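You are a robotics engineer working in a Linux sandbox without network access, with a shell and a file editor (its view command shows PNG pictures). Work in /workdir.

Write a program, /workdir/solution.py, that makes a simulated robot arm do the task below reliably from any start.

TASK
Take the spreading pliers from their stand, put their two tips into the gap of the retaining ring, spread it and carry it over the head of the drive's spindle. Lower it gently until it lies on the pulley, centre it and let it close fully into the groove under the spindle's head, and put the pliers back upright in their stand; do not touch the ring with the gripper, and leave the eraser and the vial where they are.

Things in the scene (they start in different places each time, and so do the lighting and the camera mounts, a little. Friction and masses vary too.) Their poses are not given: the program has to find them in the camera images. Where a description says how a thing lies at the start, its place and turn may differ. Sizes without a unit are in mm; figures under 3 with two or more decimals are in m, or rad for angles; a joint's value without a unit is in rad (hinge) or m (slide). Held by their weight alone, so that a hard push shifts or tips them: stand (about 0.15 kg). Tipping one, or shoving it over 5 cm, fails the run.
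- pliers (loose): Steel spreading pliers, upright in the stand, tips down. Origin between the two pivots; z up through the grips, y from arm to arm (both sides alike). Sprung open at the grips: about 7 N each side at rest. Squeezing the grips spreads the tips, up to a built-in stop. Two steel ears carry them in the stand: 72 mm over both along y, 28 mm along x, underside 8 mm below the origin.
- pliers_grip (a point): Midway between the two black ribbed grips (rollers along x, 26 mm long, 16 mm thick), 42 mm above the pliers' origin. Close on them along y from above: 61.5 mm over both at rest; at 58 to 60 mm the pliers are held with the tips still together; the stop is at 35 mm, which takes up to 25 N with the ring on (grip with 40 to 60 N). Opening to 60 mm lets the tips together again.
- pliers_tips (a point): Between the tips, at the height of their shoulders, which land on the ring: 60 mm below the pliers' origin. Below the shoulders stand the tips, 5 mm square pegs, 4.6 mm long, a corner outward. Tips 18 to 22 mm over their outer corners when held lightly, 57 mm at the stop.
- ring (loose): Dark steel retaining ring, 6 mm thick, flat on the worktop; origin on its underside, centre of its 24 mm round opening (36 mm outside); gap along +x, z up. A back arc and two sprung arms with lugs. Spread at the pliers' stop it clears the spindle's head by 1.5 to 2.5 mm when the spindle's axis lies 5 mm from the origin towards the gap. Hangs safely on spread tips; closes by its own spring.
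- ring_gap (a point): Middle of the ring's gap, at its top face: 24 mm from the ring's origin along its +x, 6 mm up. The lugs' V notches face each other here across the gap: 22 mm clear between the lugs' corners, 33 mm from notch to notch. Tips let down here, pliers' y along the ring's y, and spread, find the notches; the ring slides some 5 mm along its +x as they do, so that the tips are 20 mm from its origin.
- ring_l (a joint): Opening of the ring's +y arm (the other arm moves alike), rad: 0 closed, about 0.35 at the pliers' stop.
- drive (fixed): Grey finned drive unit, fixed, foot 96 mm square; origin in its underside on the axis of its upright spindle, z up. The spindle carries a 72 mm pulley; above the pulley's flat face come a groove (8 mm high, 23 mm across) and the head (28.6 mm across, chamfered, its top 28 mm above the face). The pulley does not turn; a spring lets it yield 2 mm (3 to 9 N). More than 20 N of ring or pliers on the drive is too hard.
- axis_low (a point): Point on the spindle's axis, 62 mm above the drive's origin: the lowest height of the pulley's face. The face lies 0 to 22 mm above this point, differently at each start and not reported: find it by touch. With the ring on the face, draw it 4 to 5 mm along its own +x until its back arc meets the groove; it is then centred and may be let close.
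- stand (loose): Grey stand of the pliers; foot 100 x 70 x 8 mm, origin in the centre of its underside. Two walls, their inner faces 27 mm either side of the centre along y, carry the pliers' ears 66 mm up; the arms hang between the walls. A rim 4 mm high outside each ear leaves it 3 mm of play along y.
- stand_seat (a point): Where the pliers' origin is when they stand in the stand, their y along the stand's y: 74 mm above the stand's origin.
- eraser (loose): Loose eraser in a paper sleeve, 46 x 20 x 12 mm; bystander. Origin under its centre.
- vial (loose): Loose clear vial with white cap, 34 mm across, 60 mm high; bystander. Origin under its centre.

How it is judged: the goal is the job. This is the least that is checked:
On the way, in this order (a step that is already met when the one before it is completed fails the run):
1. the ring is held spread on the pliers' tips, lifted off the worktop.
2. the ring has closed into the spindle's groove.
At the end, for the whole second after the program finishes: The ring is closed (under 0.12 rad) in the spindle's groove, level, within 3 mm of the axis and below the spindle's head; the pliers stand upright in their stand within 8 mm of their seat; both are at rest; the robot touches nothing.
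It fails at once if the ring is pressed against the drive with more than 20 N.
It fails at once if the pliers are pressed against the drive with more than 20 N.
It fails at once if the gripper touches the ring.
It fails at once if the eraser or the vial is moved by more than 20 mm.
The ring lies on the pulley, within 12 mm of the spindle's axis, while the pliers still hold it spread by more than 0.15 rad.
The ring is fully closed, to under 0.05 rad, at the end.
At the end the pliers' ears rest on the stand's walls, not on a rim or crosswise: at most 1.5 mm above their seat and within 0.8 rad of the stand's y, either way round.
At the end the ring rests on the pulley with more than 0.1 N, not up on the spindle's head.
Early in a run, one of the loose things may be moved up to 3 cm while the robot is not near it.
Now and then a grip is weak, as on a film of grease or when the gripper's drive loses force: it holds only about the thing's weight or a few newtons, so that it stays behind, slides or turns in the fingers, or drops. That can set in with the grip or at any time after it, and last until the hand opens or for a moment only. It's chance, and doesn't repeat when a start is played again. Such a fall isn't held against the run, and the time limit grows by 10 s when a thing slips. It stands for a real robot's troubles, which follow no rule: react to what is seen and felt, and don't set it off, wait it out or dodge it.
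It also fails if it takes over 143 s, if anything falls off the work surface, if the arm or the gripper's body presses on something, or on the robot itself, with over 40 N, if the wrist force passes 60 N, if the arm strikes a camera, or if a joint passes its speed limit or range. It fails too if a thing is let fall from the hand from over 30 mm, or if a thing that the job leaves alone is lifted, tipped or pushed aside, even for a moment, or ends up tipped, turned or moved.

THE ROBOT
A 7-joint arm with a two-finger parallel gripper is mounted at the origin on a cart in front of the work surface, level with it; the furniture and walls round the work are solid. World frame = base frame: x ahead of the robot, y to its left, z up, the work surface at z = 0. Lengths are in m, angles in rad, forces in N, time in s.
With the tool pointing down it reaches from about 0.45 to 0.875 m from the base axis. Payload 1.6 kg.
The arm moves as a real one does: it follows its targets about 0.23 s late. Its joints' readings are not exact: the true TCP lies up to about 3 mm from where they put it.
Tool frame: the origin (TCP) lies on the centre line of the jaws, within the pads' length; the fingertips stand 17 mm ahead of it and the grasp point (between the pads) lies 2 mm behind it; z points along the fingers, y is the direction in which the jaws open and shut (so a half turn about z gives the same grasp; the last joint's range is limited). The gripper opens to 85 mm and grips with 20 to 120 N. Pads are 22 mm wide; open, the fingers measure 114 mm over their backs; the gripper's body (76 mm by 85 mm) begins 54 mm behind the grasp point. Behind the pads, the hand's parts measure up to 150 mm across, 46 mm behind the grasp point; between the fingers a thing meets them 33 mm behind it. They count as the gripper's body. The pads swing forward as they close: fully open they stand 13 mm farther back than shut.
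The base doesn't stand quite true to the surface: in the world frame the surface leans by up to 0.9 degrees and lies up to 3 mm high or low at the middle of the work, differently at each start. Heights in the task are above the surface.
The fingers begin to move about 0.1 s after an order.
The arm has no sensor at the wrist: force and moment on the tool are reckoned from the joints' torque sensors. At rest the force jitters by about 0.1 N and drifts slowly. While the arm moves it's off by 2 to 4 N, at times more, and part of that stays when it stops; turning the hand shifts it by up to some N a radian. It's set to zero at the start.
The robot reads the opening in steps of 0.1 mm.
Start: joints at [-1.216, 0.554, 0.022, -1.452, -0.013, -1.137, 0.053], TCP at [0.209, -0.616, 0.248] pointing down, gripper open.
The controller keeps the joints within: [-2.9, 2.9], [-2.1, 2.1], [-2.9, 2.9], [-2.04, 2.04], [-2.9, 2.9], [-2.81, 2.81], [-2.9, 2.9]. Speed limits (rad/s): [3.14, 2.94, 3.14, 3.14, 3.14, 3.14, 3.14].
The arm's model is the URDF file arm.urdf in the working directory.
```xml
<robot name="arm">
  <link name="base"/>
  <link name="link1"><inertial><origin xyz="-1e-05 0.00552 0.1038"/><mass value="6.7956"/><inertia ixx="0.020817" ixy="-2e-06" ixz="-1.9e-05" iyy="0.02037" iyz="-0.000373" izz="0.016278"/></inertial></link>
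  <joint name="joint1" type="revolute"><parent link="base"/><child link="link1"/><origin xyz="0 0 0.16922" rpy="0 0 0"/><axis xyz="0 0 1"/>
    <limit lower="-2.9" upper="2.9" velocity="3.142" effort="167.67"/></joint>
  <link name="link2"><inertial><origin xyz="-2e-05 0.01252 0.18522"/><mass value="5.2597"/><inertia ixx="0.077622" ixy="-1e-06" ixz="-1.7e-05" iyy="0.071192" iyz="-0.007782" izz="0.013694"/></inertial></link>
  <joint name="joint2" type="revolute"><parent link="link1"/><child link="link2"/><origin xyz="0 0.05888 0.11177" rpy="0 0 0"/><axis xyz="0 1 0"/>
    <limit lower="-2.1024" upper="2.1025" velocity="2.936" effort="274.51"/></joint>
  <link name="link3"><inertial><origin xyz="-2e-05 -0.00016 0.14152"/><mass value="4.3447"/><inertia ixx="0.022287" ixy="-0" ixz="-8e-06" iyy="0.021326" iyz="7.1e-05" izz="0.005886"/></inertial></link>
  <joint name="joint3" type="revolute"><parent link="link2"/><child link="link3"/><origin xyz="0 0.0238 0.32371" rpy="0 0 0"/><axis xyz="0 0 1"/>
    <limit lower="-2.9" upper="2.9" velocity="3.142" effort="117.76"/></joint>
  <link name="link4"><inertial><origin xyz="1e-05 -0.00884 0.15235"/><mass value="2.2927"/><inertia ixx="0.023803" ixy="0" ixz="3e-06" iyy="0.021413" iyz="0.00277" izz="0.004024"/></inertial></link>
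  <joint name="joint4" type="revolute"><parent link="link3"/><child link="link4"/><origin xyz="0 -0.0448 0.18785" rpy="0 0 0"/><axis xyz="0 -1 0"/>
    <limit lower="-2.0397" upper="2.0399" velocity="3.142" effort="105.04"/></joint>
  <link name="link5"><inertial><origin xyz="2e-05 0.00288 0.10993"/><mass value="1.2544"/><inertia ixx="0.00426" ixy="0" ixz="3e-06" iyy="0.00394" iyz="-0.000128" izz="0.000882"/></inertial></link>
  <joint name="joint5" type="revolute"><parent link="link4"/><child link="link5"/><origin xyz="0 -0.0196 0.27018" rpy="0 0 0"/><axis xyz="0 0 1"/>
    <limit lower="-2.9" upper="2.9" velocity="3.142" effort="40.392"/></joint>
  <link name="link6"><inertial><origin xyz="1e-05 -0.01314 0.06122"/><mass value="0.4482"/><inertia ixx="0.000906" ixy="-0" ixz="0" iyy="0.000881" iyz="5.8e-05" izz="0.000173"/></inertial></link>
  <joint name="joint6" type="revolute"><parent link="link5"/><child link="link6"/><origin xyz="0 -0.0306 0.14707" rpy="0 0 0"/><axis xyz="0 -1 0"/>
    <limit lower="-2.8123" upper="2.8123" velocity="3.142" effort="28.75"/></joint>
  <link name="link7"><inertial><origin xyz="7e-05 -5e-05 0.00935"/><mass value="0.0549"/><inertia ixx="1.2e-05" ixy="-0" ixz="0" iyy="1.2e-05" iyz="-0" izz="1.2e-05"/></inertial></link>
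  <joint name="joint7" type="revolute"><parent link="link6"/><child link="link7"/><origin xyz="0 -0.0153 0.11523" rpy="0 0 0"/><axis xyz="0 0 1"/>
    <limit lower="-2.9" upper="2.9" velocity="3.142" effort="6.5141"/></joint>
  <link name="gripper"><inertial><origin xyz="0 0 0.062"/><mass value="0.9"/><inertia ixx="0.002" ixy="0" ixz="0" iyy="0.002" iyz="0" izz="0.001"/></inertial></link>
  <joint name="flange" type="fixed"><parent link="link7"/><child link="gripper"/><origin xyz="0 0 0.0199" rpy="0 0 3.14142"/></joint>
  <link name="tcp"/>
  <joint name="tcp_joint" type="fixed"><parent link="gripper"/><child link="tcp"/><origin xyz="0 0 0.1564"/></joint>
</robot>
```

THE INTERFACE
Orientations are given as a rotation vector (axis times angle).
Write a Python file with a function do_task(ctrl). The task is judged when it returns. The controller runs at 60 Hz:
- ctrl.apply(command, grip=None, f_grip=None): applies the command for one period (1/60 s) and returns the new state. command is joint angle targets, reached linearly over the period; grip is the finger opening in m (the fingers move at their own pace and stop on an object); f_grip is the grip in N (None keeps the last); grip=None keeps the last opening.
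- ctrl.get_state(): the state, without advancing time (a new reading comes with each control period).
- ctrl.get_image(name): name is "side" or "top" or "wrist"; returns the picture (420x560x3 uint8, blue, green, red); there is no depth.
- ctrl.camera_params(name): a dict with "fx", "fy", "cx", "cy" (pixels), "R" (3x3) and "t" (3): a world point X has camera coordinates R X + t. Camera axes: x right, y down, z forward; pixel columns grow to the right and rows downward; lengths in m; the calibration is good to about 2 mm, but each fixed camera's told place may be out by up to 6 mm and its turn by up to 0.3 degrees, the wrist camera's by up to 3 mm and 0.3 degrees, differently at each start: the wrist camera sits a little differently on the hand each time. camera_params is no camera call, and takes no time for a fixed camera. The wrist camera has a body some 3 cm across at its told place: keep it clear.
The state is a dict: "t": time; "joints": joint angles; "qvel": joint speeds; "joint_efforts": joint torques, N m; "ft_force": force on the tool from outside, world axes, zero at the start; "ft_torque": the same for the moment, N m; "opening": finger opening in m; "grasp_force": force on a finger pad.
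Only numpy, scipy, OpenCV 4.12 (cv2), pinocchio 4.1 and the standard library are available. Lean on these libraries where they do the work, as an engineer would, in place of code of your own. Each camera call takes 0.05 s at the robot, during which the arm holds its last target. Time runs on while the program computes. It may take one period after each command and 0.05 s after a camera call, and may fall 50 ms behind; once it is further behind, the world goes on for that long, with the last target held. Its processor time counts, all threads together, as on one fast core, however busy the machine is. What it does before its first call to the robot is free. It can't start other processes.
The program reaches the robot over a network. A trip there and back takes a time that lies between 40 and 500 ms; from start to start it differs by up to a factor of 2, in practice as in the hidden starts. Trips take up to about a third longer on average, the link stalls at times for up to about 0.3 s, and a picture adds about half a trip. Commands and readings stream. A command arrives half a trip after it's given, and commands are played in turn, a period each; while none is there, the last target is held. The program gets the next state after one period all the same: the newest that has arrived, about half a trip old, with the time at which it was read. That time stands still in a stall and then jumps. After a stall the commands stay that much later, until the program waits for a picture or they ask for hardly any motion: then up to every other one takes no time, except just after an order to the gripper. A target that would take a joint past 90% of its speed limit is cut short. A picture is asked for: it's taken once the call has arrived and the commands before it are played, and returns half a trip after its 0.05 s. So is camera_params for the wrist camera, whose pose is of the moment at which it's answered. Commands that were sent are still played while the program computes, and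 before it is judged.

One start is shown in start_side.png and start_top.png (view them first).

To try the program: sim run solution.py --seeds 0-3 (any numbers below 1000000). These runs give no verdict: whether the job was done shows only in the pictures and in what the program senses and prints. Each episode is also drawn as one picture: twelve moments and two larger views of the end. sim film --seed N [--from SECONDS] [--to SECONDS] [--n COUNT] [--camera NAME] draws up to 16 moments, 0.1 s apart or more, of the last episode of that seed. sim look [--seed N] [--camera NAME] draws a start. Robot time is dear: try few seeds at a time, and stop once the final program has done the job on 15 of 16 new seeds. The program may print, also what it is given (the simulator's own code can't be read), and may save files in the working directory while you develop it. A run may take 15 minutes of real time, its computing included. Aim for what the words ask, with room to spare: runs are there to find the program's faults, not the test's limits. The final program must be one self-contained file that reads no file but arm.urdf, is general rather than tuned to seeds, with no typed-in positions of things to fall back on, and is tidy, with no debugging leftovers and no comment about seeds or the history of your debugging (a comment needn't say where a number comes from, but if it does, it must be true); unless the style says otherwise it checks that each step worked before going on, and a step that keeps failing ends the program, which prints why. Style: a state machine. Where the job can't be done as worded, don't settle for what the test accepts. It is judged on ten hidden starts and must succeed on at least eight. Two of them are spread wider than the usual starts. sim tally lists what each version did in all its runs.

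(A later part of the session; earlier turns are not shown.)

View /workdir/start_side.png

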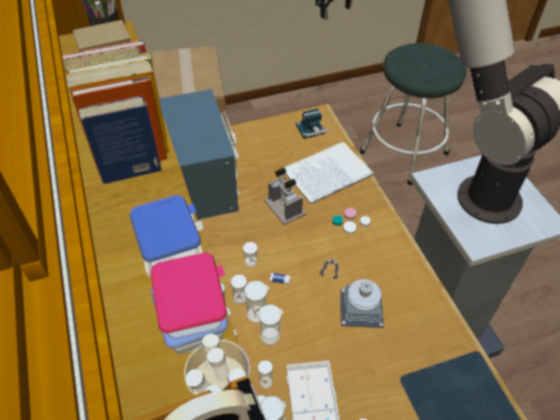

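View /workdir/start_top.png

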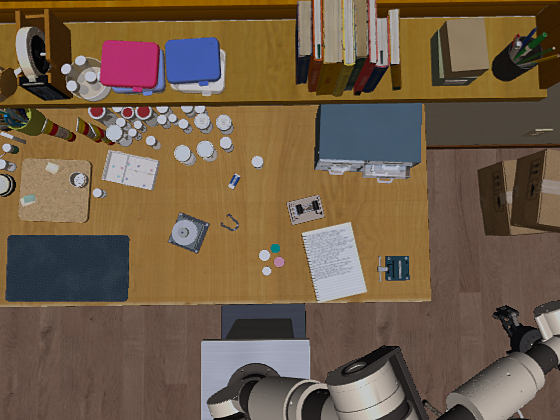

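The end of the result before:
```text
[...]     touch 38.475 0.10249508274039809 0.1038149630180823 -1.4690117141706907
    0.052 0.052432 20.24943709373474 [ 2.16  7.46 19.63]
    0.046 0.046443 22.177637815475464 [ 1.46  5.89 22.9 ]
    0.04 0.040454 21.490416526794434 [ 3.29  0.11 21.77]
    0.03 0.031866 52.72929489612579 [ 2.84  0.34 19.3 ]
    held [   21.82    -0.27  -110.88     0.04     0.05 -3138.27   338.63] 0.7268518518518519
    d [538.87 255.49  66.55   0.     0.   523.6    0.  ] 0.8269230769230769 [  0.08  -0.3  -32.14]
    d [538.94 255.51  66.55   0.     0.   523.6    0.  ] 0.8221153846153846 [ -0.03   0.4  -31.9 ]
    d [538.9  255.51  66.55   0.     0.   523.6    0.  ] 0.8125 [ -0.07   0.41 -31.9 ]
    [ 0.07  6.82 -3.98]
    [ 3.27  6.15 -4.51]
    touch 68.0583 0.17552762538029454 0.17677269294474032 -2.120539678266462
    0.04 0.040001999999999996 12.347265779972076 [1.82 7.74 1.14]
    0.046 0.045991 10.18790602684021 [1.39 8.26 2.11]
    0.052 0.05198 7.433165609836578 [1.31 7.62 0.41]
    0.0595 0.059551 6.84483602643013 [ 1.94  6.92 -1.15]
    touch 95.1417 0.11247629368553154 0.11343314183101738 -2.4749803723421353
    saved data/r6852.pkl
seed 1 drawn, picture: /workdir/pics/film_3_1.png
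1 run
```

```bash
cd /workdir; python3 dev/v.py 6852 "range(5,35)"
cat > dev/plot.py <<'E'
import pickle,sys,cv2,numpy as np
from kin import *
d=pickle.load(open(f'data/r{sys.argv[1]}.pkl','rb'));k=Kin();L=d['log']
rng=eval(sys.argv[2]);cols=[];W=1900//len(rng)
for a,b in rng:
    l=[x for x in L if a<=x[2]['t']<=b];t=np.array([x[2]['t'] for x in l])
    z=np.array([[k.fk(x[0]).translation[2],k.fk(x[2]['joints']).translation[2]] for x in l])*1e3
    F=np.array([x[2]['ft_force'] for x in l])
    rows=[('z',np.minimum(z,z.min()+25)),('Fz',F[:,2:]),('Fxy',F[:,:2]),('M',np.array([x[2]['ft_torque'] for x in l])),('open',np.array([[x[1],x[2]['opening']] for x in l])*1e3),('grasp',np.array([[x[2]['grasp_force']] for x in l]))]
    ims=[]
    for n,Y in rows:
        H=200;im=np.full((H,W,3),255,np.uint8);lo,hi=Y.min(),Y.max()+1e-6
        for s in range(int(a)+1,int(b)+1,max(1,int((b-a)*40/W+1))):
            x=int((s-a)/(b-a)*W);im[:,min(x,W-1)]=225;cv2.putText(im,str(s),(x,H-2),0,.35,(0,0,0))
        for f in np.linspace(0,1,5):
            y=int(H-12-f*(H-24));im[y]=225;cv2.putText(im,'%.2f'%(lo+f*(hi-lo)),(2,y),0,.4,(0,0,0))
        for j in range(Y.shape[1]): cv2.polylines(im,[np.int32(np.c_[(t-a)/(b-a)*W,H-12-(Y[:,j]-lo)/(hi-lo)*(H-24)])],False,[(0,0,220),(0,150,0),(220,0,0)][j])
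        cv2.putText(im,n,(70,14),0,.5,(0,0,0));im[0]=0;im[:,0]=0;ims.append(im)
    cols.append(np.vstack(ims))
cv2.imwrite('m2.png',np.hstack(cols))
E
python3 dev/plot.py 6852 "[(29,50),(58,82),(87,98)]"
```

View /workdir/m.png

View /workdir/m2.png

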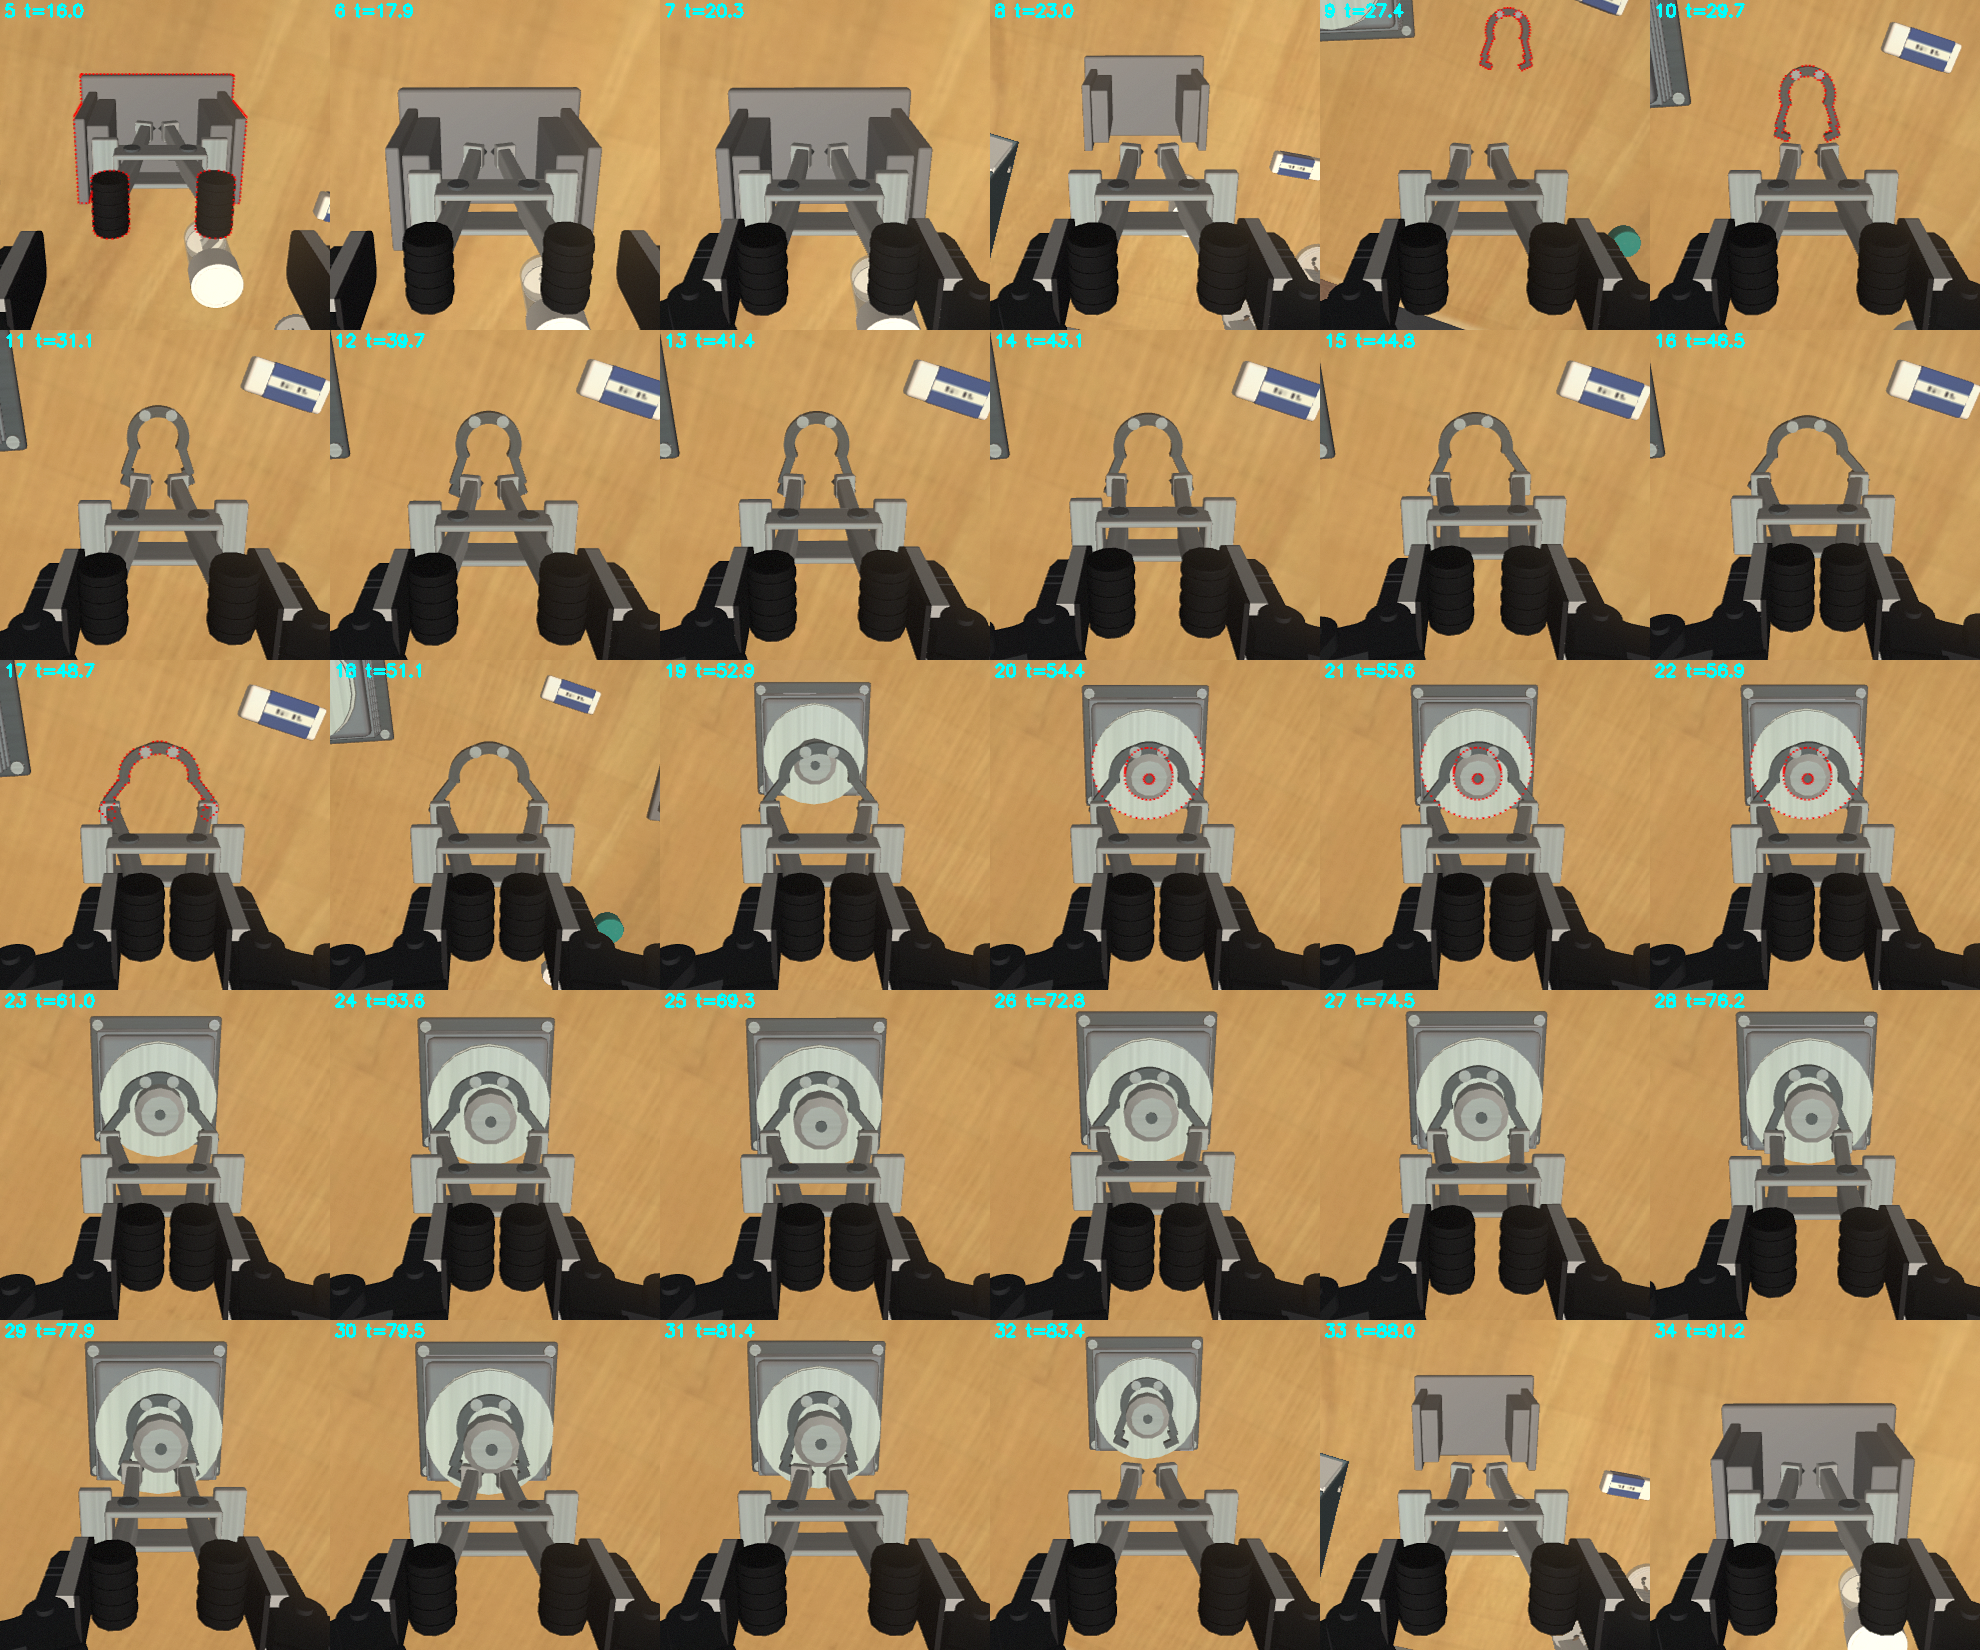

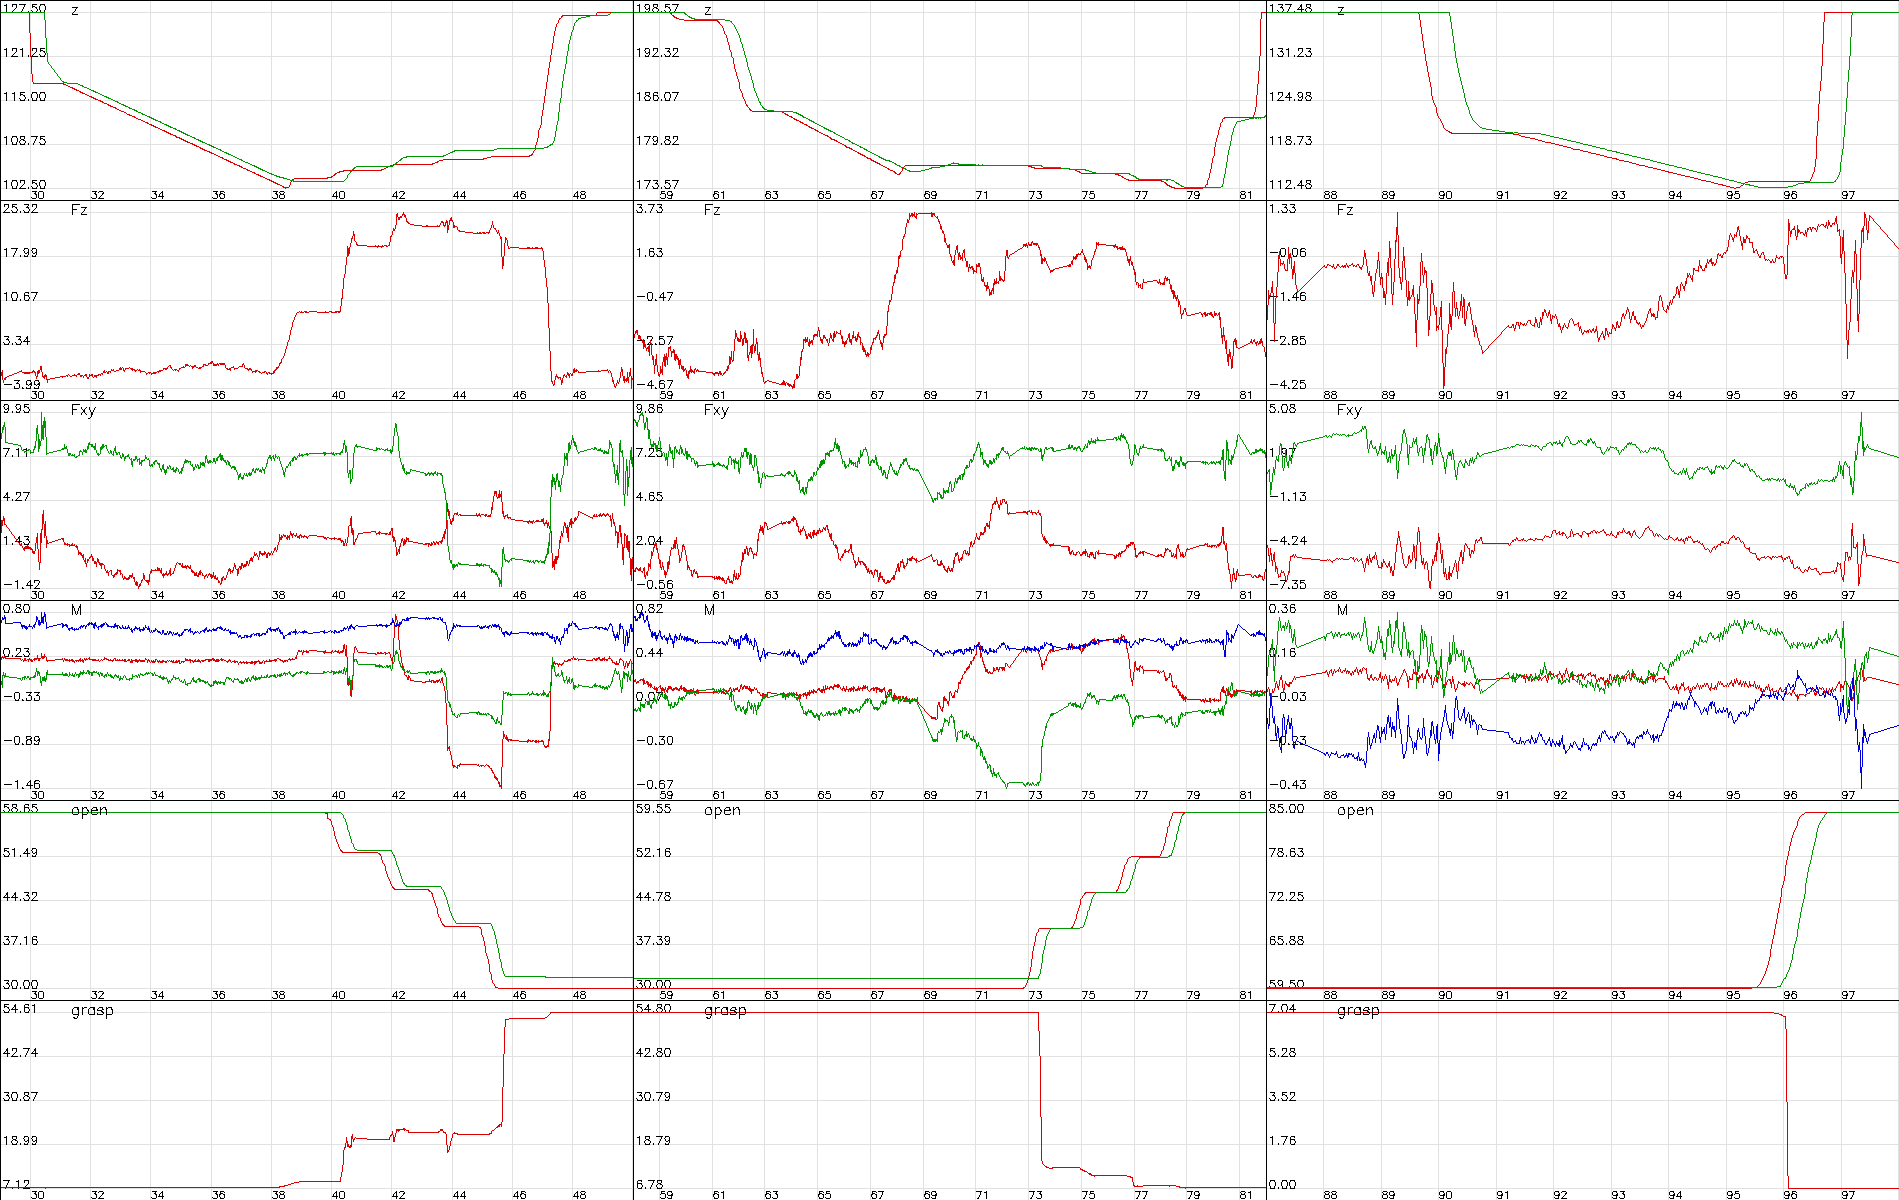

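```bash
cd /workdir; cat > dev/t2.py <<'E'
from part1 import *; import part1 as M; from show import *; from dbg import *; from kin import Kin
np.set_printoptions(precision=2,suppress=True,linewidth=200)
d=pickle.load(open('data/r6852.pkl','rb'));k=Kin();sl={X:.005,Y:.005,Z:.005}
def vh(i):
    n,j,im=d['ims'][i];return View(im,d['par']['wrist'],pin.SE3(d['cams'][i])),k.fk(d['log'][j+2][2]['joints'])*pin.SE3(np.diag([1.,-1,-1]),np.zeros(3))
G=make_pose([.55093,.1233,-.0007],3.5327)
for i in range(10,17):
    v,h=vh(i);G[6]+=.07*(i>13);G,g=fit(ring_edges,[v],G,{**sl,Z:1e-5,YAW:.1,SPREAD:.2});print(i,pose_of(h.inverse()*frame(G),G[6])*1e3,g)
D=make_pose([.5389,.2555,.06655])
for i,s in zip(range(22,33),[.34]*5+[.25,.17,.08,0,0,0]):
    v,h=vh(i);D,g0=fit(spindle_edges,[v],D,{X:.003,Y:.003},4)
    if i<26:G=pose_of(h*frame(make_pose([.0218,0,-.111],np.pi)))
    G[6]=s;G,g=fit(ring_edges,[v],G,{**sl,Z:1e-5,YAW:.1,SPREAD:.2},5);print(i,pose_of(h.inverse()*frame(G),G[6])*1e3,round(g,2),frame(G).actInv(D[:3])*1e3,D[:2]*1e3)
E
python3 dev/t2.py; python3 dev/v.py 6852 "[9,18,22,32]" "(190,120,400,370,4)" n
```

View /workdir/m.png

```text
10 [   24.1     -0.51  -151.23     0.05    -0.27 -3141.55     0.61] 0.9212962962962963
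11 [   23.99     0.11  -118.27     0.05    -0.43 -3140.03     5.33] 0.8379629629629629
12 [   23.49     0.23  -104.11    -0.19    -1.43 -3136.48     8.66] 0.7870370370370371
13 [  22.96    1.29 -106.3    -1.     -3.1  3134.22    0.12] 0.7314814814814815
14 [   21.7      0.48  -107.72    -1.72    -4.69 -3127.48    91.54] 0.6759259259259259
15 [   21.9      1.82  -108.6     -5.02    -4.92 -3056.65   203.33] 0.7546296296296297
16 [   20.02     0.86  -108.93    -4.83    -4.34 -3096.74   349.55] 0.7638888888888888
22 [   21.81    -0.27  -111.       0.      -0.   -3141.54   336.35] 0.7 [  4.87  -0.38 -31.78] [538.91 255.52]
23 [   21.79    -0.28  -111.       0.       0.   -3139.43   337.91] 0.72 [  5.14   0.38 -19.9 ] [538.86 255.52]
24 [   21.78    -0.28  -111.      -0.      -0.   -3138.66   338.02] 0.7 [ 5.11  0.32 -6.87] [538.92 255.54]
25 [   21.88    -0.34  -111.       0.      -0.   -3138.01   340.83] 0.7 [4.93 0.2  1.14] [538.82 255.58]
26 [   24.23    -0.28  -111.35    -0.22    -0.51 -3139.61   345.46] 0.69 [3.03 0.38 1.14] [538.95 255.6 ]
27 [   25.17     0.11  -110.91    -0.34    -0.33 -3140.41   217.97] 0.67 [3.73 0.76 1.14] [539.   255.57]
28 [  25.78    0.22 -110.24   -0.24   -0.71 3141.56  105.56] 0.62 [4.68 0.97 1.14] [538.98 255.58]
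29 [  26.29   -0.37 -109.31   -0.59   -0.49 3132.88   45.29] 0.64 [ 5.08 -0.03  1.14] [538.88 255.59]
30 [  26.23   -0.71 -108.19   -0.29   -0.51 3132.35   46.08] 0.69 [ 5.09 -0.06  1.14] [538.86 255.57]
31 [  26.19   -0.76 -118.08   -0.09   -0.39 3131.5    45.85] 0.69 [ 5.01 -0.03  1.14] [538.91 255.55]
32 [  26.05   -0.66 -174.47   -0.36   -0.3  3131.46   45.59] 0.76 [ 5.03 -0.01  1.14] [538.74 255.38]
```

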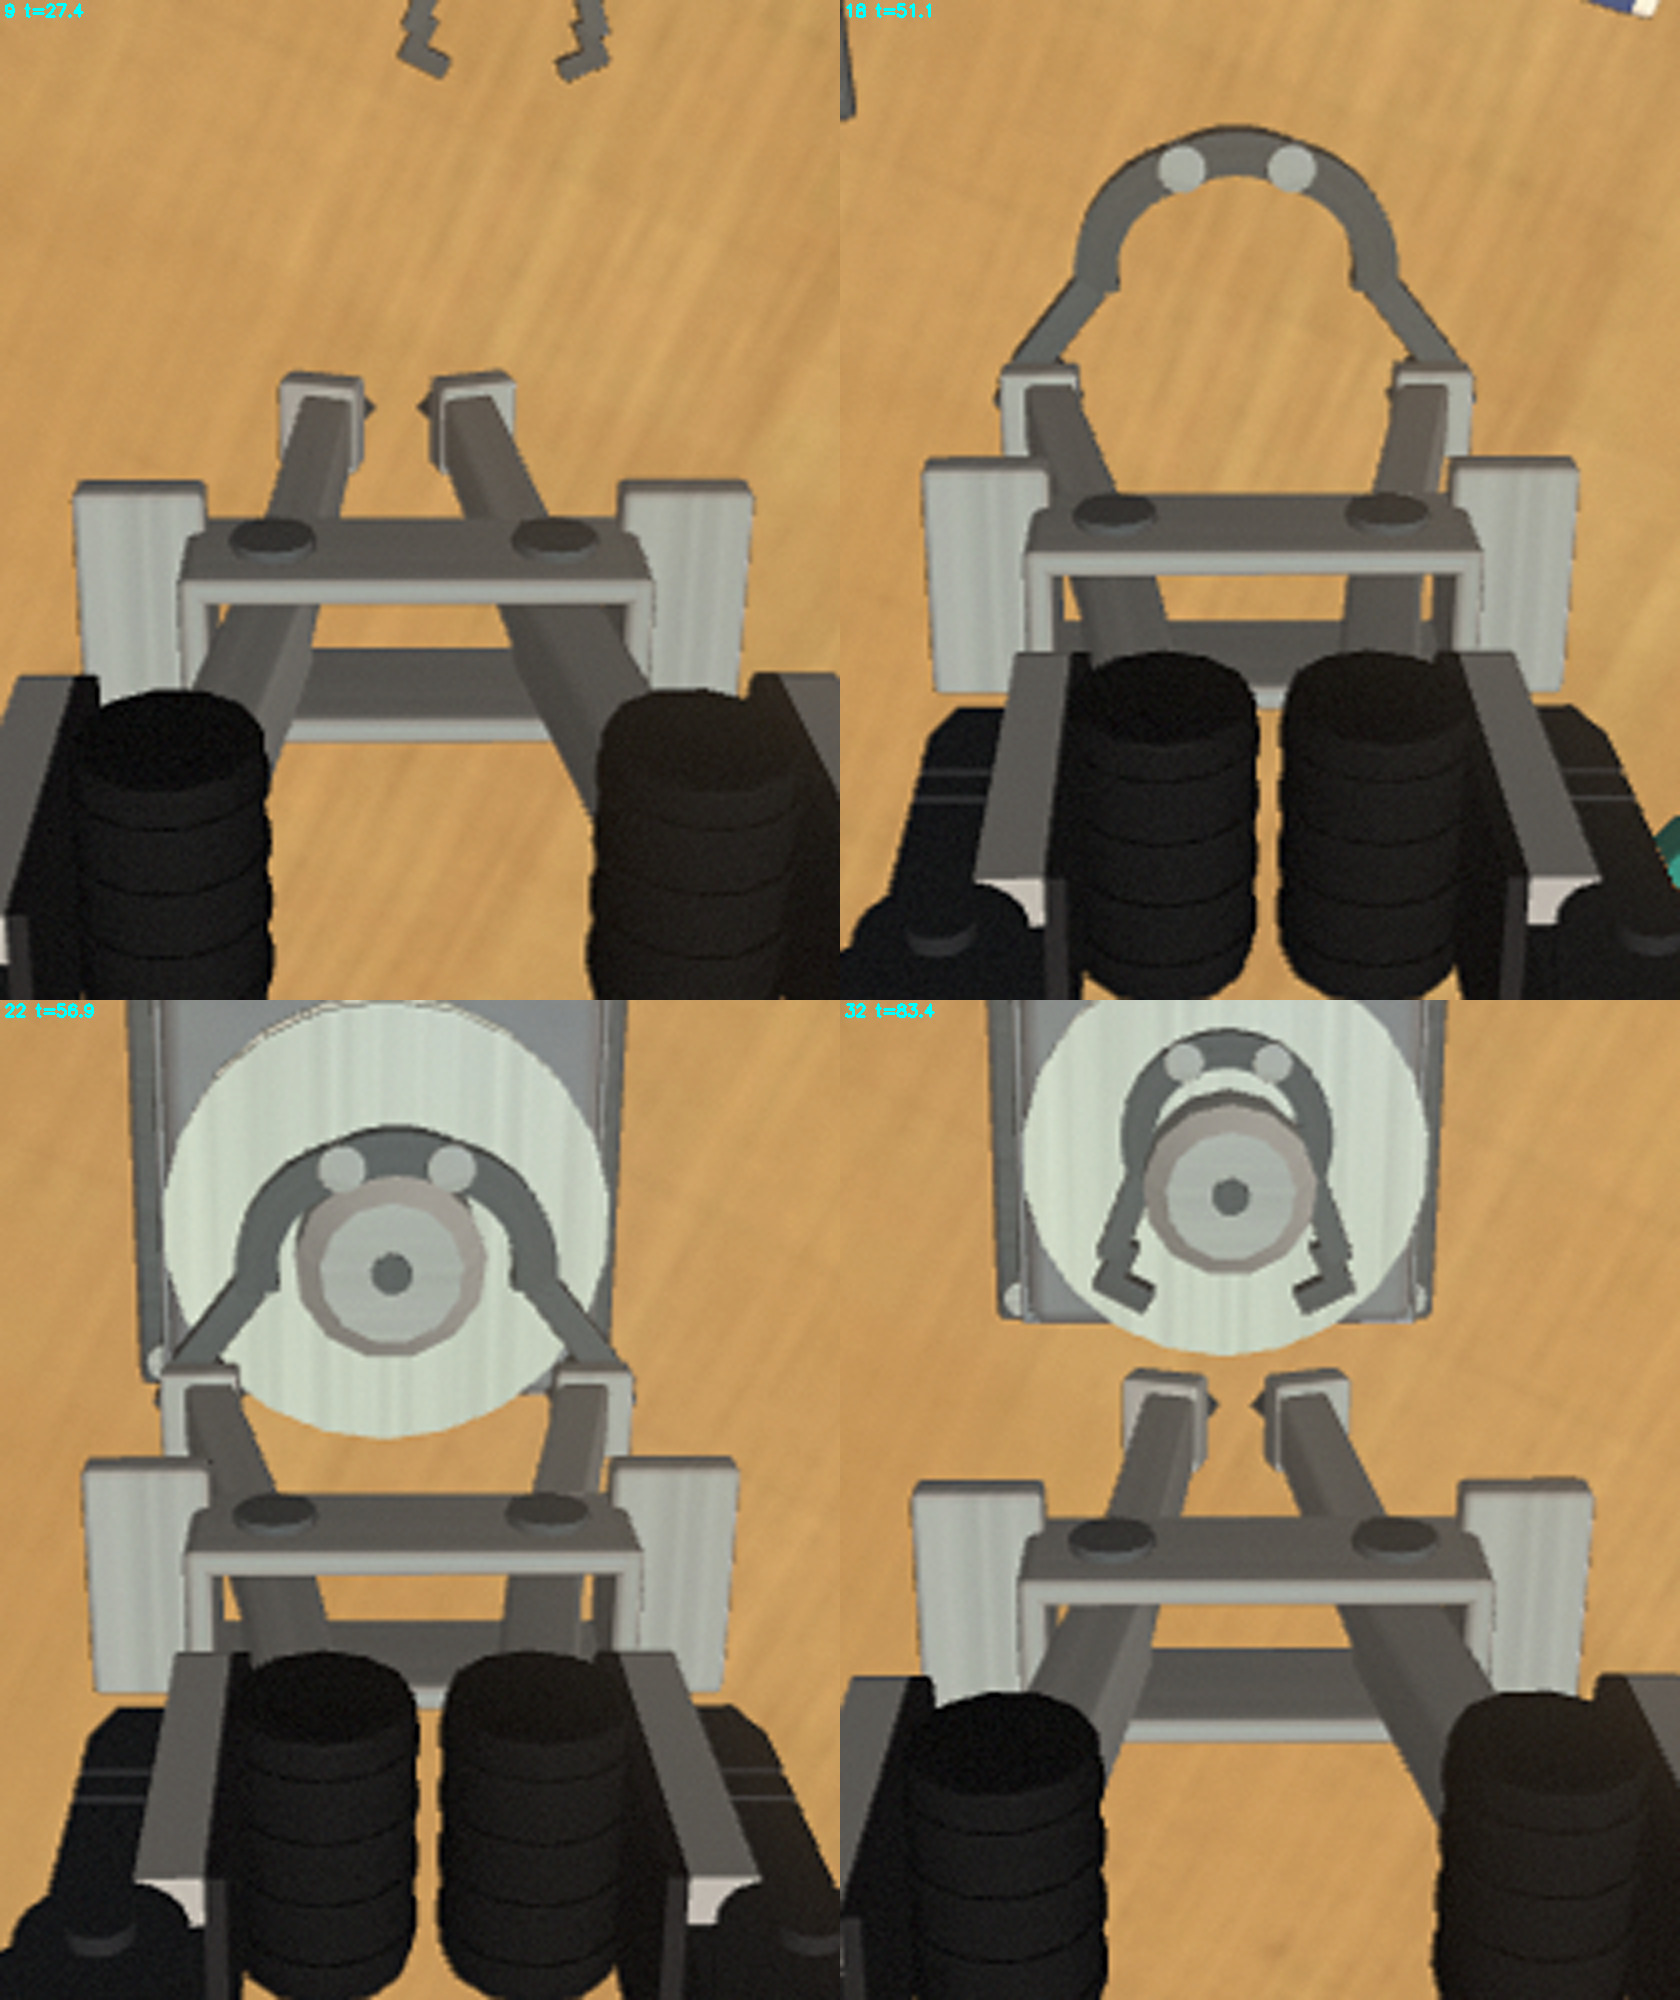

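```bash
cd /workdir; python3 - <<'E'
s=open('dev/part1.py').read()
s=s.replace('''DRIVE_FOOT =''','''BRIDGE = box((-9.5, 9.5), (-25, 25), (-8, 8))
PIVOT = np.array([0, 15, 0]) * MM
SHANK = np.vstack([box((-6, 6), (11, 19), (0,)), box((-4, 4), (6, 12), (-56,))])
SHOULDER = box((-6.5, 6.5), (3.8, 14.2), (-60, -56))
PAD = box((-11, 11), (0, 25), (-15, 30))
HEAD = np.vstack([arc(14.2 * MM, 8 * MM)[1:], arc(14.2 * MM, 24 * MM)[1:],
                  arc(10.3 * MM, HEAD_HEIGHT)[1:]])
DRIVE_FOOT =''')
s=s.replace('''    head = np.vstack([arc(14.2 * MM, 8 * MM)[1:], arc(14.2 * MM, 24 * MM)[1:],
                      arc(10.3 * MM, HEAD_HEIGHT)[1:]])
''','').replace('silhouette([head]','silhouette([HEAD]')
s=s.replace('''HEAD_HEIGHT = 28 * MM
''','''HEAD_HEIGHT = 28 * MM
FULL_SPREAD = 0.34
RING_ON_TIPS = frame(make_pose([21.5 * MM, 0, -65.5 * MM], np.pi))
''')
s=s.replace('''# For the search''','''def pliers_solids(opening):
    """The grips, shanks and shoulders of the pliers when squeezed to the given opening."""
    angle = np.interp(opening, [35 * MM, 61.5 * MM], [0.31, 0.0])
    turn = pin.rpy.rpyToMatrix(angle, 0.0, 0.0)
    return [both_sides((solid - PIVOT) @ turn.T + PIVOT) for solid in (GRIPS[0], SHANK, SHOULDER)]


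def pliers_shape(opening, with_ring):
    """Shape of the pliers in the hand, bare or with the ring spread on their tips."""
    grips, shanks, shoulders = pliers_solids(opening)

    def pliers_edges(eye, spread):
        rubber = silhouette(grips, eye, DARK, step=2.5 * MM)
        pieces = [select(rubber, np.abs(rubber.points[:, Y]) < grips[0][:, Y].mean() + 3 * MM),
                  silhouette(EARS + [BRIDGE] + shoulders, eye, GREY, grips + shanks)]
        pieces[1] = select(pieces[1], pieces[1].points[:, X] > -7 * MM)
        if with_ring:
            ring = ring_edges(RING_ON_TIPS.actInv(eye), FULL_SPREAD)
            ring = select(ring, ring.points[:, X] < 10 * MM)
            pieces.append(ring._replace(points=transform(RING_ON_TIPS, ring.points),
                                        tangents=ring.tangents @ RING_ON_TIPS.rotation.T))
        return join(pieces)

    return pliers_edges


# For the search''')
s=s.replace("hidden_by=()):","hidden_by=(), step=1.2 * MM):").replace("loop[0]]], contrast)","loop[0]]], contrast, step)")
open('dev/part1.py','w').write(s)
E
cat > dev/t3.py <<'E'
exec(open('dev/t2.py').read().split('G=make')[0]);import time
o=[]
for i,w,r in((8,.0587,0),(9,.0587,0),(11,.0587,0),(12,.0587,0),(17,.032,1),(19,.032,1),(22,.032,1),(25,.032,1),(26,.032,1),(31,.0595,0),(33,.0595,0),(34,.0595,0)):
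    v,h=vh(i);sh=pliers_shape(w,r);t=time.time()
    p,g=fit(sh,[v],pose_of(h*frame(make_pose([0,0,-.04-.005*r]))),{**sl,ROLL:.05,PITCH:.05,YAW:.02});print(i,pose_of(h.inverse()*frame(p))*1e3,(h.inverse()*frame(p)).act(TIPS)*1e3,g,time.time()-t);o.append(overlay(M,d['ims'][i][2],v,[(sh,p)],640))
montage([o[i] for i in (1,2,4,6,8,11)],3)
E
python3 dev/t3.py
```

View /workdir/m.png

```text
8 [  0.12  -0.11 -37.63  -4.24  -8.34   2.76   0.  ] [  0.62  -0.37 -97.63] 0.7142857142857143 0.03925013542175293
9 [  0.01  -0.08 -37.66  -4.05  -9.13   2.22   0.  ] [  0.55  -0.32 -97.66] 0.7095238095238096 0.03798651695251465
11 [ -0.01  -0.11 -37.69  -6.23  -7.62   2.19   0.  ] [  0.45  -0.48 -97.69] 0.6571428571428571 0.0361018180847168
12 [ -0.3   -0.07 -37.54  -5.13   0.01   2.54   0.  ] [ -0.3   -0.38 -97.54] 0.6124401913875598 0.03404569625854492
17 [  0.02  -0.05 -44.21  -4.88  -7.8    3.96   0.  ] [   0.49   -0.34 -104.2 ] 0.7878787878787878 0.03913307189941406
19 [  0.06  -0.08 -44.19  -4.2   -7.31   2.43   0.  ] [   0.5    -0.33 -104.19] 0.7484848484848485 0.03916049003601074
22 [  0.01  -0.1  -44.29  -3.82  -7.63   2.65   0.  ] [   0.47   -0.32 -104.28] 0.7303030303030303 0.03826761245727539
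25 [  0.19  -0.11 -44.2   -3.39  -6.95   0.94   0.  ] [   0.6    -0.31 -104.2 ] 0.6382978723404256 0.03709721565246582
26 [  1.08  -0.08 -44.26  -2.18 -33.52   0.46   0.  ] [   3.09   -0.21 -104.23] 0.665680473372781 0.0376436710357666
31 [  0.01  -0.02 -36.95  -2.49   2.25   2.17   0.  ] [ -0.12  -0.17 -96.95] 0.6 0.034613847732543945
33 [  0.31  -0.07 -37.13  -2.41 -16.37   3.11   0.  ] [  1.29  -0.21 -97.13] 0.6985645933014354 0.033966064453125
34 [  2.08  -0.13 -36.99  -4.57 -47.61   3.41   0.  ] [  4.93  -0.39 -96.92] 0.19138755980861244 0.0302278995513916
```

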